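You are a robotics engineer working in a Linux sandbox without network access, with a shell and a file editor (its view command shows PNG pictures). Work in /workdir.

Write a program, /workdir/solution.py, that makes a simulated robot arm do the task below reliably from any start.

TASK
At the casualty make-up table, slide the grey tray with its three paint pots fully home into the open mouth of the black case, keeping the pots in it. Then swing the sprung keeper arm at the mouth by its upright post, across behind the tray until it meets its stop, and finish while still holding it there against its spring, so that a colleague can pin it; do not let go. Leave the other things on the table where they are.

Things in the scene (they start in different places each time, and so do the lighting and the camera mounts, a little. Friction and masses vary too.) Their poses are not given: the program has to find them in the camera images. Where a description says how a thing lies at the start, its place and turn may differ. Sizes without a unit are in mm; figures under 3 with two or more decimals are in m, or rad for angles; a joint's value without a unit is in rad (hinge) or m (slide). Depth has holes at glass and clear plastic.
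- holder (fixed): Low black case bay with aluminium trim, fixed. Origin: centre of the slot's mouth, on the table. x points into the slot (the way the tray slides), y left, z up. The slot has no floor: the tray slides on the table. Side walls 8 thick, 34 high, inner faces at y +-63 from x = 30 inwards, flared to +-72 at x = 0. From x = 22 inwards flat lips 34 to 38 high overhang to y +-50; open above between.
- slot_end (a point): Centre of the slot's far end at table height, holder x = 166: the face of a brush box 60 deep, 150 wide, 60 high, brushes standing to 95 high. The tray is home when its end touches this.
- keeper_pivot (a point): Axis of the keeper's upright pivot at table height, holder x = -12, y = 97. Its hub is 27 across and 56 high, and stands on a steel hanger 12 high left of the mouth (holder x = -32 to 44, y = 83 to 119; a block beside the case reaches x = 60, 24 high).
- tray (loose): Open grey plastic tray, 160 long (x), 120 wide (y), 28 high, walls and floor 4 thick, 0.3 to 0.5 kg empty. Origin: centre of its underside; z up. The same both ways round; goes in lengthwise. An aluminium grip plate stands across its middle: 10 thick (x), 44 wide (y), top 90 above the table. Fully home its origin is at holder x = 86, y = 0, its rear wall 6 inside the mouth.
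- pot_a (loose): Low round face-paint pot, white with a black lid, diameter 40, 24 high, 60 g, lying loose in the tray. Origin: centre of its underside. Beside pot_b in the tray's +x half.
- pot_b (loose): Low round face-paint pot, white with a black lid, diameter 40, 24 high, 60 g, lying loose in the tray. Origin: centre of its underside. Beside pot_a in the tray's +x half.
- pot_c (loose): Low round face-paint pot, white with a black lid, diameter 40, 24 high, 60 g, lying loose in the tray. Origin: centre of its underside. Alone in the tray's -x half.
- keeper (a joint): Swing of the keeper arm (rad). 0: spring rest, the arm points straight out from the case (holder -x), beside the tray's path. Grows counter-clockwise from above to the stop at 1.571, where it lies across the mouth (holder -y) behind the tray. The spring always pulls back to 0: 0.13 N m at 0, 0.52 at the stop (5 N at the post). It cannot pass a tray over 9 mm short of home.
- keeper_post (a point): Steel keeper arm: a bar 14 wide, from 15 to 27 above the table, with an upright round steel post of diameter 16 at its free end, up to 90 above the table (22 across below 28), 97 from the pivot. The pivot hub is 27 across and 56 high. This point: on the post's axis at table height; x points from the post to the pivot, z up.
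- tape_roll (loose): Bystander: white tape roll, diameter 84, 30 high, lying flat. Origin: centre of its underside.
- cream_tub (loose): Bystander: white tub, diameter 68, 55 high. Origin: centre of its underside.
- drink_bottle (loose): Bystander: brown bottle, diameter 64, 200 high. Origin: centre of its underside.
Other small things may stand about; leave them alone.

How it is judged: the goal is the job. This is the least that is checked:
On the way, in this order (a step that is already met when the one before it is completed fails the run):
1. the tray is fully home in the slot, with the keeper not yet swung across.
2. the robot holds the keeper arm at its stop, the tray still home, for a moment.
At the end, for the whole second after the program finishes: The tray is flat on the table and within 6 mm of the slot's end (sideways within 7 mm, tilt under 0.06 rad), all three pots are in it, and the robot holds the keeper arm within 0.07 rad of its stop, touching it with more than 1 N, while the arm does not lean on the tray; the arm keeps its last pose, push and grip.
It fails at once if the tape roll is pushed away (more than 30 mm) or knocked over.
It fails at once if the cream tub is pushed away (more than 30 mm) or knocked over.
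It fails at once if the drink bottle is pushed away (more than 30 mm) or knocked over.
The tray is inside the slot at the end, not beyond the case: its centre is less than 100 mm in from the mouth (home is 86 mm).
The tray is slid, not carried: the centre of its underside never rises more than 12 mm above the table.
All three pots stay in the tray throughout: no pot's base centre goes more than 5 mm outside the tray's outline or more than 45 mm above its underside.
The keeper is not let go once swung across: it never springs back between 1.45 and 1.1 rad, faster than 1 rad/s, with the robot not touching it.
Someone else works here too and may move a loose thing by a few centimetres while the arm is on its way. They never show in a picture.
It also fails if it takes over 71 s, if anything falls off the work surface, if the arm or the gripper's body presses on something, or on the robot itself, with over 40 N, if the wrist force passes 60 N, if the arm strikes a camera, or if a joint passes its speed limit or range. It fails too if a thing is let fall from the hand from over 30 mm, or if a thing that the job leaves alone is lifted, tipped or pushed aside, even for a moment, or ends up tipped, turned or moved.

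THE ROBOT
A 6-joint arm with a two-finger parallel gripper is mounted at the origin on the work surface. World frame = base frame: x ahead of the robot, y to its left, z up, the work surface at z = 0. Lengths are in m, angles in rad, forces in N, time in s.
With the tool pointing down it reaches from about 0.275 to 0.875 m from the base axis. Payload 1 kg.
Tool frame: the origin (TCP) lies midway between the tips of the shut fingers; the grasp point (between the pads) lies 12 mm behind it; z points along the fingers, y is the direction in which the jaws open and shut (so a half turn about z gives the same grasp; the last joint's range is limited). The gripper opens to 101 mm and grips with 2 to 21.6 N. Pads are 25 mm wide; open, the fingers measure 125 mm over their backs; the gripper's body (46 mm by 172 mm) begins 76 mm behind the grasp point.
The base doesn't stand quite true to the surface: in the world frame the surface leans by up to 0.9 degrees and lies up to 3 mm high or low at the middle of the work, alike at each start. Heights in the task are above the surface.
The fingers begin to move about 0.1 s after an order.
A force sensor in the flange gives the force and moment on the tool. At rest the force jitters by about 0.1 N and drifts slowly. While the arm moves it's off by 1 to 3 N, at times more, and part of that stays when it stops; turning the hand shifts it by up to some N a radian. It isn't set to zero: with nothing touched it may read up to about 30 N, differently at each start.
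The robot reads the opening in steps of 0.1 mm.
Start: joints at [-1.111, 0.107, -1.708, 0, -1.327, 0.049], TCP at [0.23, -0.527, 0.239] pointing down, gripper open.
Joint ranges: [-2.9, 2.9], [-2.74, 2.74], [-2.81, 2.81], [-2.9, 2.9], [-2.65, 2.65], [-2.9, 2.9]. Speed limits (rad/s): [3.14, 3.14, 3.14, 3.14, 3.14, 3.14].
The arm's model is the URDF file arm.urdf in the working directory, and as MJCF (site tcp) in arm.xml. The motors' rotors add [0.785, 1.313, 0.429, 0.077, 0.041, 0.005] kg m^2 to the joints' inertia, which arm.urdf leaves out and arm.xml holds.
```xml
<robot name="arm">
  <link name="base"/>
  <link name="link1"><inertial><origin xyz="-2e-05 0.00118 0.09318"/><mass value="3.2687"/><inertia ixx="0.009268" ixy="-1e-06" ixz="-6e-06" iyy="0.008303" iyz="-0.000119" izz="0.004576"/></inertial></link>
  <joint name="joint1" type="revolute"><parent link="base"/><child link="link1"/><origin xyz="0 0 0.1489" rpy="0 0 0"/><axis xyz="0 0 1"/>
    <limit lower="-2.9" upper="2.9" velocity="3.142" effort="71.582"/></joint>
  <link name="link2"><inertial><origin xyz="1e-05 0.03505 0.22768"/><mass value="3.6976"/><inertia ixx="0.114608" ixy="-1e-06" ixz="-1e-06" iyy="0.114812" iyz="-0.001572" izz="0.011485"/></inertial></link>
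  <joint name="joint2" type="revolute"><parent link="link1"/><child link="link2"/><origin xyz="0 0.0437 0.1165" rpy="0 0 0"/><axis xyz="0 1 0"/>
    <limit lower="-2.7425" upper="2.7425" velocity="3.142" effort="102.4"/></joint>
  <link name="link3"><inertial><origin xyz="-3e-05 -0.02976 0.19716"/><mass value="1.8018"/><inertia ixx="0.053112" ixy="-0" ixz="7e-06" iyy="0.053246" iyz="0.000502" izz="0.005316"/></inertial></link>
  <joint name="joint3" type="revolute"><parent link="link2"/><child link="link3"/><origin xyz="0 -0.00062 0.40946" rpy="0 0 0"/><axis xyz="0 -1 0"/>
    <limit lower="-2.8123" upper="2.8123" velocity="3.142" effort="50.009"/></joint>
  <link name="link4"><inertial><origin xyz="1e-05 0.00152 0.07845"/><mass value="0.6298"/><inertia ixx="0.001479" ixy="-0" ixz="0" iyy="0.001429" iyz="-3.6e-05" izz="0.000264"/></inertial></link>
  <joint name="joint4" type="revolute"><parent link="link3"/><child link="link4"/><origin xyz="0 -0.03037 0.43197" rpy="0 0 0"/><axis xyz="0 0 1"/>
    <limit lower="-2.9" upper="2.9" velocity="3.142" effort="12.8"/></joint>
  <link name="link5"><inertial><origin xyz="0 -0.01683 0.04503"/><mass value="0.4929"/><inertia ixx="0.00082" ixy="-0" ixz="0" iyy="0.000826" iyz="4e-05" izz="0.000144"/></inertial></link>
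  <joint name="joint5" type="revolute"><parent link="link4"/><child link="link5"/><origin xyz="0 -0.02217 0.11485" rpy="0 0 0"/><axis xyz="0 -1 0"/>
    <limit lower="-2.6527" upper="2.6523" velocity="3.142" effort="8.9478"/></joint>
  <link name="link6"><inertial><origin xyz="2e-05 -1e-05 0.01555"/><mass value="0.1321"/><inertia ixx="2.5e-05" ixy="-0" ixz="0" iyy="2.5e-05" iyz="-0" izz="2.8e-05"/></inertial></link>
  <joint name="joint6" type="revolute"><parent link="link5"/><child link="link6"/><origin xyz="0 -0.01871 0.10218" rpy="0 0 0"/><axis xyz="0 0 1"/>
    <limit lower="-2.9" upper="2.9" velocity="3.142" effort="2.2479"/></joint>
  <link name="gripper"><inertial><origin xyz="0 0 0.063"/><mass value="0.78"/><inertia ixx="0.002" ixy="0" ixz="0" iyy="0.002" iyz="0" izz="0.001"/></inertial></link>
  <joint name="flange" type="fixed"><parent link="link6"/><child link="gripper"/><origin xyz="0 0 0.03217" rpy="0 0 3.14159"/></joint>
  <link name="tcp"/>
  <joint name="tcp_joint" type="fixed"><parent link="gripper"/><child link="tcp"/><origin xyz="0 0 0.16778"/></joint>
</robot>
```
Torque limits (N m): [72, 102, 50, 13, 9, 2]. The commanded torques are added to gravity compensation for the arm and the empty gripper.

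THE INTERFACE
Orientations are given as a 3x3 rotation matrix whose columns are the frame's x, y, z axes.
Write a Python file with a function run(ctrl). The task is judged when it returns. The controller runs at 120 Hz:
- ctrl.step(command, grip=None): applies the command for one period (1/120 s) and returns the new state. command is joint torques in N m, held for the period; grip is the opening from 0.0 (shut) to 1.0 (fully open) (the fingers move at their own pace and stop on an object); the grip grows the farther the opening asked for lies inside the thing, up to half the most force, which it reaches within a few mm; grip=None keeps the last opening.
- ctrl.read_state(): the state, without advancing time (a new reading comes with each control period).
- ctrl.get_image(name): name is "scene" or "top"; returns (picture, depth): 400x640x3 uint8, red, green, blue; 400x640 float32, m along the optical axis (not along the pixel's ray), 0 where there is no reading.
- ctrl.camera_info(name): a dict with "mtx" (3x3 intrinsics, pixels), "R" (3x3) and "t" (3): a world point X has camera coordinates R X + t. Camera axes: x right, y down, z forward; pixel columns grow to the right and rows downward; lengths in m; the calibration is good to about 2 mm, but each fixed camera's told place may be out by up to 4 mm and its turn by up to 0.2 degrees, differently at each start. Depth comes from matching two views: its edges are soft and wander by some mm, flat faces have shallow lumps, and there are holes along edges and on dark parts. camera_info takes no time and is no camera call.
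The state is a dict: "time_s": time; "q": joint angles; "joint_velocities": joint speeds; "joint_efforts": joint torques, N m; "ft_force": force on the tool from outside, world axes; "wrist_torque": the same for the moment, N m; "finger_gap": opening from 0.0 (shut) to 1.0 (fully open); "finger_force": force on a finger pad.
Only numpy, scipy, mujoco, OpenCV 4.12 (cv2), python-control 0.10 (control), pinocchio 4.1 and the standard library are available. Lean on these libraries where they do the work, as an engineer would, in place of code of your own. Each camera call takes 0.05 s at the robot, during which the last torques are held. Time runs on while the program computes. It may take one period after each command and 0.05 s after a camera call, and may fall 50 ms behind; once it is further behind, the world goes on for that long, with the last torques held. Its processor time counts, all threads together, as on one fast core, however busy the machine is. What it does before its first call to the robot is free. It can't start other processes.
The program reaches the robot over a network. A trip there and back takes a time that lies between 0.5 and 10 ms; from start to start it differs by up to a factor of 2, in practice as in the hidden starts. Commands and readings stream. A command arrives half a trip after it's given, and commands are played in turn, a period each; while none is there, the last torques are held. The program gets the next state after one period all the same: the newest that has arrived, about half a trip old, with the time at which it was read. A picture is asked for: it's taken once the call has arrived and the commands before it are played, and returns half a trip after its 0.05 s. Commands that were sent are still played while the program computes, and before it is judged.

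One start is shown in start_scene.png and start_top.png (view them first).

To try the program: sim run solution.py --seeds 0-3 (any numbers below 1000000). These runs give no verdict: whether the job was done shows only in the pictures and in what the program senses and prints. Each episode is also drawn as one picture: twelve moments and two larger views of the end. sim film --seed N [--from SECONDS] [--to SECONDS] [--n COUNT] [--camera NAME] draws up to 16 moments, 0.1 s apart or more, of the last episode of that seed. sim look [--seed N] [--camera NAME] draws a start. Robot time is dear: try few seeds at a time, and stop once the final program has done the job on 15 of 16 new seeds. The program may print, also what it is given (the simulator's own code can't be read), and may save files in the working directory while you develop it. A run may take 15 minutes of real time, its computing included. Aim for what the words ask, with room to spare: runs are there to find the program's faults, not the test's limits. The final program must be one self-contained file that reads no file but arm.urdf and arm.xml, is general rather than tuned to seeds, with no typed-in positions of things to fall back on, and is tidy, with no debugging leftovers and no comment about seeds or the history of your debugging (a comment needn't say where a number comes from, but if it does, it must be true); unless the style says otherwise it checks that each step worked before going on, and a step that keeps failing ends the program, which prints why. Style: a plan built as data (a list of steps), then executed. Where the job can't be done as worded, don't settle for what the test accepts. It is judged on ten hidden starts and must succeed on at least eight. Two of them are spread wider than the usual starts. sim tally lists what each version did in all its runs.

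View /workdir/start_scene.png

View /workdir/start_top.png

```bash
cd /workdir; ls -la; cat arm.xml; sim --help; sim run --help; nproc
```

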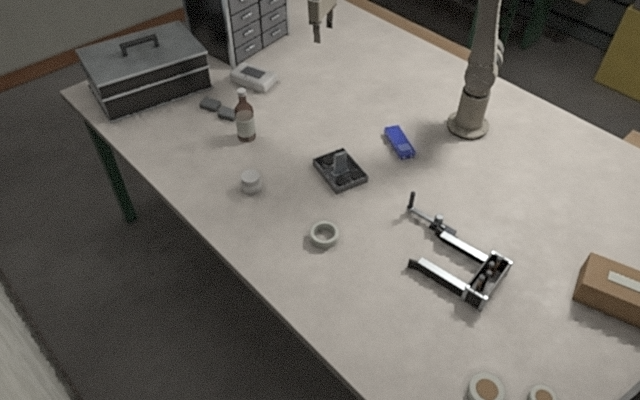

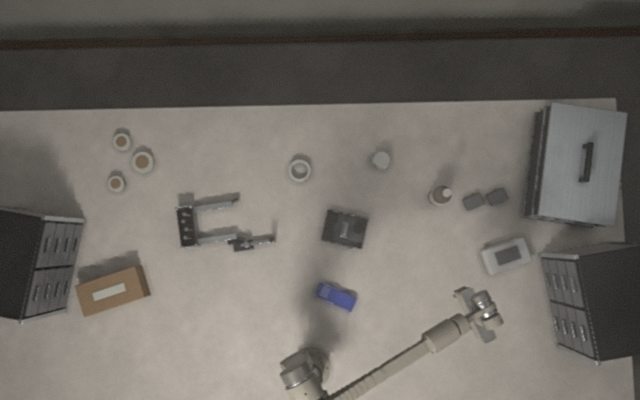

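```text
total 684
drwxr-xr-x  3 agent agent   4096 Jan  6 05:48 .
drwxr-xr-x 23 root  root    4096 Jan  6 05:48 ..
-rw-r--r--  1 agent agent   3043 Jan  1  1970 arm.urdf
-rw-r--r--  1 agent agent   2086 Jan  1  1970 arm.xml
drwxr-xr-x  2 agent agent   4096 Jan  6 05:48 pics
-rw-r--r--  1 agent agent 382848 Jan  1  1970 start_scene.png
-rw-r--r--  1 agent agent 294773 Jan  1  1970 start_top.png
<mujoco model="arm">
  <compiler angle="radian" eulerseq="XYZ"/>
  <worldbody>
    <body name="link1" pos="0 0 0.1489" euler="0 0 0">
      <joint name="joint1" axis="0 0 1" range="-2.9 2.9" armature="0.785"/>
      <inertial pos="-2e-05 0.00118 0.09318" mass="3.2687" fullinertia="0.009268 0.008303 0.004576 -1e-06 -6e-06 -0.000119"/>
      <body name="link2" pos="0 0.0437 0.1165" euler="0 0 0">
        <joint name="joint2" axis="0 1 0" range="-2.7425 2.7425" armature="1.31"/>
        <inertial pos="1e-05 0.03505 0.22768" mass="3.6976" fullinertia="0.114608 0.114812 0.011485 -1e-06 -1e-06 -0.001572"/>
        <body name="link3" pos="0 -0.00062 0.40946" euler="0 0 0">
          <joint name="joint3" axis="0 -1 0" range="-2.8123 2.8123" armature="0.429"/>
          <inertial pos="-3e-05 -0.02976 0.19716" mass="1.8018" fullinertia="0.053112 0.053246 0.005316 -0 7e-06 0.000502"/>
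          <body name="link4" pos="0 -0.03037 0.43197" euler="0 0 0">
            <joint name="joint4" axis="0 0 1" range="-2.9 2.9" armature="0.0767"/>
            <inertial pos="1e-05 0.00152 0.07845" mass="0.6298" fullinertia="0.001479 0.001429 0.000264 -0 0 -3.6e-05"/>
            <body name="link5" pos="0 -0.02217 0.11485" euler="0 0 0">
              <joint name="joint5" axis="0 -1 0" range="-2.6527 2.6523" armature="0.0409"/>
              <inertial pos="0 -0.01683 0.04503" mass="0.4929" fullinertia="0.00082 0.000826 0.000144 -0 0 4e-05"/>
              <body name="link6" pos="0 -0.01871 0.10218" euler="0 0 0">
                <joint name="joint6" axis="0 0 1" range="-2.9 2.9" armature="0.00457"/>
                <inertial pos="2e-05 -1e-05 0.01555" mass="0.1321" fullinertia="2.5e-05 2.5e-05 2.8e-05 -0 0 -0"/>
                <body name="gripper" pos="0 0 0.03217" euler="0 0 3.14159">
                  <inertial pos="0 0 0.063" mass="0.78" diaginertia="0.002 0.002 0.001"/>
                  <site name="tcp" pos="0 0 0.16778"/>
                </body>
              </body>
            </body>
          </body>
        </body>
      </body>
    </body>
  </worldbody>
</mujoco>usage: sim [-h] {run,look,film,tally} ...

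positional arguments:
  {run,look,film,tally}

options:
  -h, --help            show this help message and exit
usage: sim run [-h] [--seeds SEEDS] [--film] program

positional arguments:
  program

options:
  -h, --help     show this help message and exit
  --seeds SEEDS
  --film
4
```

```bash
cd /workdir; sim look --help; sim film --help; mkdir -p data; cat > cap.py <<'E'
import numpy as np, pickle, time, os
def run(ctrl):
    s=ctrl.read_state(); print(s)
    out={'s':s}
    for n in ('top','scene'):
        out[n+'_info']=ctrl.camera_info(n); out[n]=[]
    q0=np.array(s['q'])
    for i in range(4):
        for n in ('top','scene'):
            out[n].append(ctrl.get_image(n))
    s=ctrl.step(np.zeros(6)); print(s)
    print(out['top_info'],out['scene_info'])
    k=len(os.listdir('data'))
    pickle.dump(out,open('data/cap%d.pkl'%k,'wb'))
E
sim run cap.py --seeds 0-7; ls data pics
```

```text
usage: sim look [-h] [--seed SEED] [--camera CAMERA]

options:
  -h, --help       show this help message and exit
  --seed SEED
  --camera CAMERA
usage: sim film [-h] [--seed SEED] [--from START] [--to STOP] [--n N]
                [--camera CAMERA]

options:
  -h, --help       show this help message and exit
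  --seed SEED
  --from START
  --to STOP
  --n N
  --camera CAMERA
seed 0: ran (1.77 s)
  peaks (forces smoothed over 0.04 s; joint_speed as a share of its limit): {'wrist_N': 1.81, 'joint_speed': 0.04}
  printed:
    {'time_s': 0.0, 'q': array([-1.11092284,  0.11594132, -1.72126053,  0.00264333, -1.32663162,
            0.04894409]), 'joint_velocities': array([ 0.00190563, -0.00110149, -0.00384784, -0.00159497, -0.0031724 ,
           -0.00012361]), 'joint_efforts': array([ -0.10961863, -16.4344732 ,  13.61252041,  -0.69454065,
            -0.05347725,   0.01929179]), 'ft_force': array([  4.07296167,   7.12187332, -11.88407824]), 'wrist_torque': array([ 0.21978733, -0.0293434 ,  0.05877833]), 'finger_force': 0.0, 'finger_gap': 1.0000893388921976}
    {'time_s': 0.4667, 'q': array([-1.11085224,  0.11635338, -1.72190193,  0.00282303, -1.32679847,
            0.04900706]), 'joint_velocities': array([-0.00434655,  0.00214259,  0.00061506, -0.00064798,  0.00177831,
            0.00182129]), 'joint_efforts': array([-1.83750653e-01, -1.65180127e+01,  1.36010089e+01, -5.92943195e-01,
           -1.04585782e-02, -3.54645427e-02]), 'ft_force': array([  3.21502229,   6.61615409, -12.76249657]), 'wrist_torque': array([0.20873071, 0.00555802, 0.05566787]), 'finger_force': 0.0, 'finger_gap': 1.0000893388921976}
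    {'mtx': array([[544.82105923,   0.        , 322.15014006],
           [  0.        , 544.82105923, 198.41015321],
           [  0.        ,   0.        ,   1.        ]]), 'R': array([[-0.0059359 , -0.999981  ,  0.00166065],
           [-0.9938602 ,  0.00571607, -0.1104954 ],
           [ 0.11048381, -0.00230634, -0.99387525]]), 't': array([-0.07553302,  0.64534964,  1.99766501])} {'mtx': array([[521.49740623,   0.        , 320.1806947 ],
           [  0.        , 521.49740623, 200.16496004],
           [  0.        ,   0.        ,   1.        ]]), 'R': array([[-0.72955288,  0.68391759, -0.00305371],
           [ 0.50654727,  0.53733653, -0.67429913],
           [-0.45952416, -0.49348373, -0.738452  ]]), 't': array([ 0.50249835, -0.26751311,  1.89396472])}
seed 1: ran (1.75 s)
  peaks (forces smoothed over 0.04 s; joint_speed as a share of its limit): {'wrist_N': 1.84, 'joint_speed': 0.04}
  printed:
    {'time_s': 0.0, 'q': array([-1.11089679,  0.11596519, -1.72129686,  0.0026174 , -1.32662426,
            0.049013  ]), 'joint_velocities': array([-0.00071492,  0.00074581, -0.00328892, -0.00017552,  0.00411977,
            0.00318292]), 'joint_efforts': array([-9.91822074e-02, -1.64975822e+01,  1.36363400e+01, -6.87393488e-01,
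           -2.95556394e-04,  4.48581699e-02]), 'ft_force': array([ 0.86541555, -7.29311397, -3.07805857]), 'wrist_torque': array([0.02042412, 0.00775477, 0.00375317]), 'finger_force': 0.0, 'finger_gap': 1.0000893388921976}
    {'time_s': 0.4417, 'q': array([-1.11086719,  0.11638417, -1.7219546 ,  0.00280332, -1.32678678,
            0.04902151]), 'joint_velocities': array([ 0.00074423, -0.00220279,  0.00031638, -0.00055847, -0.00081873,
            0.00232813]), 'joint_efforts': array([ -0.12509342, -16.52965241,  13.61068355,  -0.60379571,
            -0.15121083,  -0.04529454]), 'ft_force': array([ 0.69570903, -6.18463818, -3.4896656 ]), 'wrist_torque': array([ 0.01852326, -0.00336497,  0.00056398]), 'finger_force': 0.0, 'finger_gap': 1.0000893388921976}
    {'mtx': array([[544.82105923,   0.        , 322.15014006],
           [  0.        , 544.82105923, 198.41015321],
           [  0.        ,   0.        ,   1.        ]]), 'R': array([[-2.01331117e-02, -9.99794289e-01, -2.45708944e-03],
           [-9.93134242e-01,  2.02821326e-02, -1.15208559e-01],
           [ 1.15234694e-01,  1.20712883e-04, -9.93338286e-01]]), 't': array([-0.05149292,  0.64301541,  2.0188114 ])} {'mtx': array([[521.49740623,   0.        , 320.1806947 ],
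           [  0.        , 521.49740623, 200.16496004],
           [  0.        ,   0.        ,   1.        ]]), 'R': array([[-0.7156298 ,  0.69846778, -0.00409163],
           [ 0.516459  ,  0.52518683, -0.67634969],
           [-0.4702596 , -0.48612915, -0.73656932]]), 't': array([ 0.49090503, -0.28395639,  1.86457889])}
seed 2: ran (1.76 s)
  peaks (forces smoothed over 0.04 s; joint_speed as a share of its limit): {'wrist_N': 1.83, 'joint_speed': 0.04}
  printed:
    {'time_s': 0.0, 'q': array([-1.11086172,  0.11596608, -1.7212801 ,  0.0026409 , -1.32665261,
            0.04903391]), 'joint_velocities': array([-0.00118749, -0.00162018,  0.00235691,  0.00134947,  0.00228357,
           -0.00291007]), 'joint_efforts': array([ -0.10944574, -16.54000476,  13.61063964,  -0.69550007,
            -0.04911032,  -0.03462609]), 'ft_force': array([ -0.31083992,  -2.36506163, -10.33262268]), 'wrist_torque': array([ 0.06911399, -0.15119184,  0.03391981]), 'finger_force': 0.0, 'finger_gap': 1.0000893388921976}
    {'time_s': 0.45, 'q': array([-1.11086345,  0.11639711, -1.72192795,  0.00276355, -1.32680063,
            0.0490291 ]), 'joint_velocities': array([ 0.00093221, -0.00080648, -0.00196184, -0.00043336,  0.00169962,
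            0.00030592]), 'joint_efforts': array([-1.12663881e-01, -1.64801885e+01,  1.36138617e+01, -5.46919271e-01,
           -9.11630387e-03, -2.33891335e-02]), 'ft_force': array([  0.02273567,  -2.21271195, -10.79069587]), 'wrist_torque': array([ 0.0793969 , -0.15176666,  0.03546098]), 'finger_force': 0.0, 'finger_gap': 1.0000893388921976}
    {'mtx': array([[544.82105923,   0.        , 322.15014006],
           [  0.        , 544.82105923, 198.41015321],
           [  0.        ,   0.        ,   1.        ]]), 'R': array([[ 0.01471324, -0.99974402,  0.01718775],
           [-0.99339162, -0.01657229, -0.11357133],
           [ 0.1138271 , -0.01540316, -0.99338116]]), 't': array([-0.08873296,  0.64756011,  2.02079137])} {'mtx': array([[521.49740623,   0.        , 320.1806947 ],
           [  0.        , 521.49740623, 200.16496004],
           [  0.        ,   0.        ,   1.        ]]), 'R': array([[-0.71868932,  0.69479004, -0.02743083],
           [ 0.52216779,  0.51323802, -0.68112225],
           [-0.45915842, -0.50383879, -0.73165567]]), 't': array([ 0.52029915, -0.28392374,  1.89550032])}
seed 3: ran (1.77 s)
  peaks (forces smoothed over 0.04 s; joint_speed as a share of its limit): {'wrist_N': 1.81, 'joint_speed': 0.04}
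  printed:
    {'time_s': 0.0, 'q': array([-1.11088699,  0.1159614 , -1.72130613,  0.00263794, -1.3265892 ,
            0.04899928]), 'joint_velocities': array([-0.00181157,  0.0019712 ,  0.00036181,  0.00210381, -0.00076125,
           -0.00202016]), 'joint_efforts': array([-1.49726089e-01, -1.66112789e+01,  1.35997974e+01, -6.41506782e-01,
           -2.63998991e-02, -6.86050898e-03]), 'ft_force': array([3.51468027, 0.32572197, 0.99203721]), 'wrist_torque': array([-0.01124349, -0.04586475,  0.03387886]), 'finger_force': 0.0, 'finger_gap': 1.0000893388921976}
    {'time_s': 0.4583, 'q': array([-1.11088877,  0.11636133, -1.72189342,  0.00280582, -1.32679007,
            0.04901324]), 'joint_velocities': array([-0.00206344, -0.0020052 ,  0.00390356, -0.00020143,  0.00133622,
           -0.00165167]), 'joint_efforts': array([-2.32488540e-01, -1.64827582e+01,  1.36049916e+01, -6.19172355e-01,
           -1.04181715e-02,  3.65623147e-02]), 'ft_force': array([ 3.31216408,  0.21471083, -0.04095064]), 'wrist_torque': array([ 0.01058567, -0.03859798,  0.0261119 ]), 'finger_force': 0.0, 'finger_gap': 1.0000893388921976}
    {'mtx': array([[544.82105923,   0.        , 322.15014006],
           [  0.        , 544.82105923, 198.41015321],
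           [  0.        ,   0.        ,   1.        ]]), 'R': array([[ 0.02331366, -0.99972633, -0.001932  ],
           [-0.99509515, -0.02301974, -0.09620676],
           [ 0.09613596,  0.00416545, -0.9953595 ]]), 't': array([-0.06970324,  0.62473917,  2.03346416])} {'mtx': array([[521.49740623,   0.        , 320.1806947 ],
           [  0.        , 521.49740623, 200.16496004],
           [  0.        ,   0.        ,   1.        ]]), 'R': array([[-0.72189532,  0.69183667, -0.01513821],
           [ 0.51614027,  0.52373609, -0.67771655],
           [-0.46094074, -0.49705385, -0.7351674 ]]), 't': array([ 0.52207183, -0.2775704 ,  1.88947769])}
seed 4: ran (1.76 s)
  peaks (forces smoothed over 0.04 s; joint_speed as a share of its limit): {'wrist_N': 1.83, 'joint_speed': 0.04}
  printed:
    {'time_s': 0.0, 'q': array([-1.11089065,  0.11596629, -1.72128746,  0.00265883, -1.32661883,
            0.0489975 ]), 'joint_velocities': array([-0.00040353,  0.00097515, -0.00113079, -0.00170933, -0.00176168,
            0.00077781]), 'joint_efforts': array([ -0.11783884, -16.5773458 ,  13.5995818 ,  -0.67641489,
            -0.09215052,  -0.02629483]), 'ft_force': array([-9.13266804, -1.07299765, -2.58478776]), 'wrist_torque': array([-0.04799042,  0.24720119,  0.08266402]), 'finger_force': 0.0, 'finger_gap': 1.0000893388921976}
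    {'time_s': 0.45, 'q': array([-1.11085635,  0.11637826, -1.72195494,  0.00280837, -1.32679308,
            0.04898091]), 'joint_velocities': array([-0.00048217, -0.00026158, -0.00189902,  0.00158249,  0.00132306,
            0.00031916]), 'joint_efforts': array([-1.73106926e-01, -1.65469757e+01,  1.36025498e+01, -5.36598632e-01,
           -5.63076488e-03,  2.30362806e-03]), 'ft_force': array([-8.16978948, -0.21046299, -2.83420444]), 'wrist_torque': array([-0.01547209,  0.22346302,  0.07026222]), 'finger_force': 0.0, 'finger_gap': 1.0000893388921976}
    {'mtx': array([[544.82105923,   0.        , 322.15014006],
           [  0.        , 544.82105923, 198.41015321],
           [  0.        ,   0.        ,   1.        ]]), 'R': array([[ 0.01342366, -0.99989298, -0.00581737],
           [-0.99304561, -0.01265074, -0.1170486 ],
           [ 0.11696248,  0.00734813, -0.99310915]]), 't': array([-0.0708892 ,  0.64560284,  2.02238467])} {'mtx': array([[521.49740623,   0.        , 320.1806947 ],
           [  0.        , 521.49740623, 200.16496004],
           [  0.        ,   0.        ,   1.        ]]), 'R': array([[-0.71041922,  0.70362042, -0.01492776],
           [ 0.51921954,  0.50968201, -0.68602865],
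           [-0.47509535, -0.49511873, -0.72742137]]), 't': array([ 0.47766835, -0.2750557 ,  1.90853235])}
seed 5: ran (1.77 s)
  peaks (forces smoothed over 0.04 s; joint_speed as a share of its limit): {'wrist_N': 1.81, 'joint_speed': 0.04}
  printed:
    {'time_s': 0.0, 'q': array([-1.11088503,  0.11593867, -1.72129424,  0.00259821, -1.32661388,
            0.04896477]), 'joint_velocities': array([ 0.00104037,  0.00407718, -0.0019004 , -0.00340008,  0.00115531,
           -0.00018319]), 'joint_efforts': array([ -0.11307843, -16.66555177,  13.55137753,  -0.65423294,
            -0.10506745,   0.02244704]), 'ft_force': array([ 1.33587852, -8.26983383, -1.72325213]), 'wrist_torque': array([-0.57649709, -0.04950202, -0.22082827]), 'finger_force': 0.0, 'finger_gap': 1.0000893388921976}
    {'time_s': 0.4667, 'q': array([-1.11085539,  0.116356  , -1.72189311,  0.00280936, -1.32679203,
            0.04900124]), 'joint_velocities': array([ 0.00091255,  0.00188258, -0.00135304,  0.00105295, -0.00066284,
            0.00074014]), 'joint_efforts': array([-1.38104952e-01, -1.65233858e+01,  1.35174256e+01, -5.23400797e-01,
            4.54458761e-04, -9.85653952e-03]), 'ft_force': array([ 1.90881642, -8.08858958, -1.74054713]), 'wrist_torque': array([-0.54042004, -0.09733865, -0.25083504]), 'finger_force': 0.0, 'finger_gap': 1.0000893388921976}
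    {'mtx': array([[544.82105923,   0.        , 322.15014006],
           [  0.        , 544.82105923, 198.41015321],
           [  0.        ,   0.        ,   1.        ]]), 'R': array([[-0.01494607, -0.99983839,  0.00999007],
           [-0.99409175,  0.01378442, -0.10766417],
           [ 0.10750907, -0.0115402 , -0.99413713]]), 't': array([-0.06677423,  0.63516603,  2.01351045])} {'mtx': array([[521.49740623,   0.        , 320.1806947 ],
           [  0.        , 521.49740623, 200.16496004],
           [  0.        ,   0.        ,   1.        ]]), 'R': array([[-0.74448605,  0.66760154,  0.00697944],
           [ 0.48699766,  0.55017455, -0.67833712],
           [-0.45669881, -0.50161355, -0.73471766]]), 't': array([ 0.53595938, -0.24942865,  1.8775618 ])}
seed 6: ran (1.76 s)
  peaks (forces smoothed over 0.04 s; joint_speed as a share of its limit): {'wrist_N': 1.83, 'joint_speed': 0.04}
  printed:
    {'time_s': 0.0, 'q': array([-1.11092518,  0.11593439, -1.72129518,  0.00262676, -1.32666126,
            0.04902941]), 'joint_velocities': array([-0.00203796,  0.00334501,  0.00022627, -0.00200854, -0.00122666,
            0.00106053]), 'joint_efforts': array([-1.32804116e-01, -1.65824254e+01,  1.36074554e+01, -6.31314229e-01,
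           -3.05140278e-03,  2.15614032e-02]), 'ft_force': array([-3.42594933,  9.7016172 ,  1.02156804]), 'wrist_torque': array([ 0.29294686,  0.12724175, -0.29854105]), 'finger_force': 0.0, 'finger_gap': 1.0000893388921976}
    {'time_s': 0.45, 'q': array([-1.11085525,  0.11637901, -1.72189464,  0.0028268 , -1.32677897,
            0.0489892 ]), 'joint_velocities': array([ 0.00150051,  0.0048243 , -0.00183275, -0.00158244, -0.00072018,
            0.00038524]), 'joint_efforts': array([-1.42938654e-01, -1.64836025e+01,  1.36284658e+01, -4.92247307e-01,
           -8.92175355e-03,  2.18923657e-02]), 'ft_force': array([-3.28734349, 10.29253095,  0.41016987]), 'wrist_torque': array([ 0.32249627,  0.10992538, -0.32067405]), 'finger_force': 0.0, 'finger_gap': 1.0000893388921976}
    {'mtx': array([[544.82105923,   0.        , 322.15014006],
           [  0.        , 544.82105923, 198.41015321],
           [  0.        ,   0.        ,   1.        ]]), 'R': array([[ 0.01188388, -0.99992068,  0.00417224],
           [-0.99479923, -0.01224493, -0.10111655],
           [ 0.10115962, -0.00294888, -0.99486584]]), 't': array([-0.09266966,  0.64824247,  2.01652248])} {'mtx': array([[521.49740623,   0.        , 320.1806947 ],
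           [  0.        , 521.49740623, 200.16496004],
           [  0.        ,   0.        ,   1.        ]]), 'R': array([[-0.72247217,  0.69134422, -0.00878227],
           [ 0.51578366,  0.53046102, -0.67273941],
           [-0.46043585, -0.49056526, -0.73982738]]), 't': array([ 0.50035107, -0.27853567,  1.88637213])}
seed 7: ran (1.76 s)
  peaks (forces smoothed over 0.04 s; joint_speed as a share of its limit): {'wrist_N': 1.83, 'joint_speed': 0.04}
  printed:
    {'time_s': 0.0, 'q': array([-1.11091563,  0.11596718, -1.72130073,  0.0025882 , -1.32661862,
            0.0489732 ]), 'joint_velocities': array([-0.00150049,  0.00022094,  0.00014732,  0.00032348,  0.00312962,
           -0.0023141 ]), 'joint_efforts': array([ -0.1190885 , -16.52816461,  13.56844729,  -0.58541708,
            -0.08598682,  -0.06688798]), 'ft_force': array([ 2.08314221, -6.77156104,  0.66580535]), 'wrist_torque': array([-0.15136891, -0.0592927 , -0.07726286]), 'finger_force': 0.0, 'finger_gap': 1.0000893388921976}
    {'time_s': 0.45, 'q': array([-1.11087404,  0.1163993 , -1.72189921,  0.00275852, -1.32678179,
            0.04897746]), 'joint_velocities': array([ 0.00014233, -0.00049175, -0.00132548,  0.0013446 , -0.00189465,
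           -0.00240191]), 'joint_efforts': array([ -0.19063387, -16.5369459 ,  13.61413939,  -0.49688363,
            -0.01771697,  -0.03966757]), 'ft_force': array([ 2.44565427, -6.9133188 ,  0.01014316]), 'wrist_torque': array([-0.163416  , -0.06815658, -0.0722575 ]), 'finger_force': 0.0, 'finger_gap': 1.0000893388921976}
    {'mtx': array([[544.82105923,   0.        , 322.15014006],
           [  0.        , 544.82105923, 198.41015321],
           [  0.        ,   0.        ,   1.        ]]), 'R': array([[ 0.02891177, -0.99957192, -0.00448216],
           [-0.99267463, -0.02818546, -0.11748471],
           [ 0.11730809,  0.00784602, -0.99306458]]), 't': array([-0.07551589,  0.63976057,  2.00185471])} {'mtx': array([[521.49740623,   0.        , 320.1806947 ],
           [  0.        , 521.49740623, 200.16496004],
           [  0.        ,   0.        ,   1.        ]]), 'R': array([[-0.7184531 ,  0.69505459, -0.02691202],
           [ 0.52163106,  0.51278984, -0.68187068],
           [-0.46013713, -0.50393025, -0.73097751]]), 't': array([ 0.51686561, -0.27456294,  1.85401746])}
seed 0 drawn, picture: /workdir/pics/film_8_0.png
seed 1 drawn, picture: /workdir/pics/film_8_1.png
seed 2 drawn, picture: /workdir/pics/film_8_2.png
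seed 3 drawn, picture: /workdir/pics/film_8_3.png
seed 4 drawn, picture: /workdir/pics/film_8_4.png
seed 5 drawn, picture: /workdir/pics/film_8_5.png
seed 6 drawn, picture: /workdir/pics/film_8_6.png
seed 7 drawn, picture: /workdir/pics/film_8_7.png
8 run
data:
cap0.pkl
cap1.pkl
cap2.pkl
cap3.pkl
cap4.pkl
cap5.pkl
cap6.pkl
cap7.pkl

pics:
film_8_0.png
film_8_1.png
film_8_2.png
film_8_3.png
film_8_4.png
film_8_5.png
film_8_6.png
film_8_7.png
```

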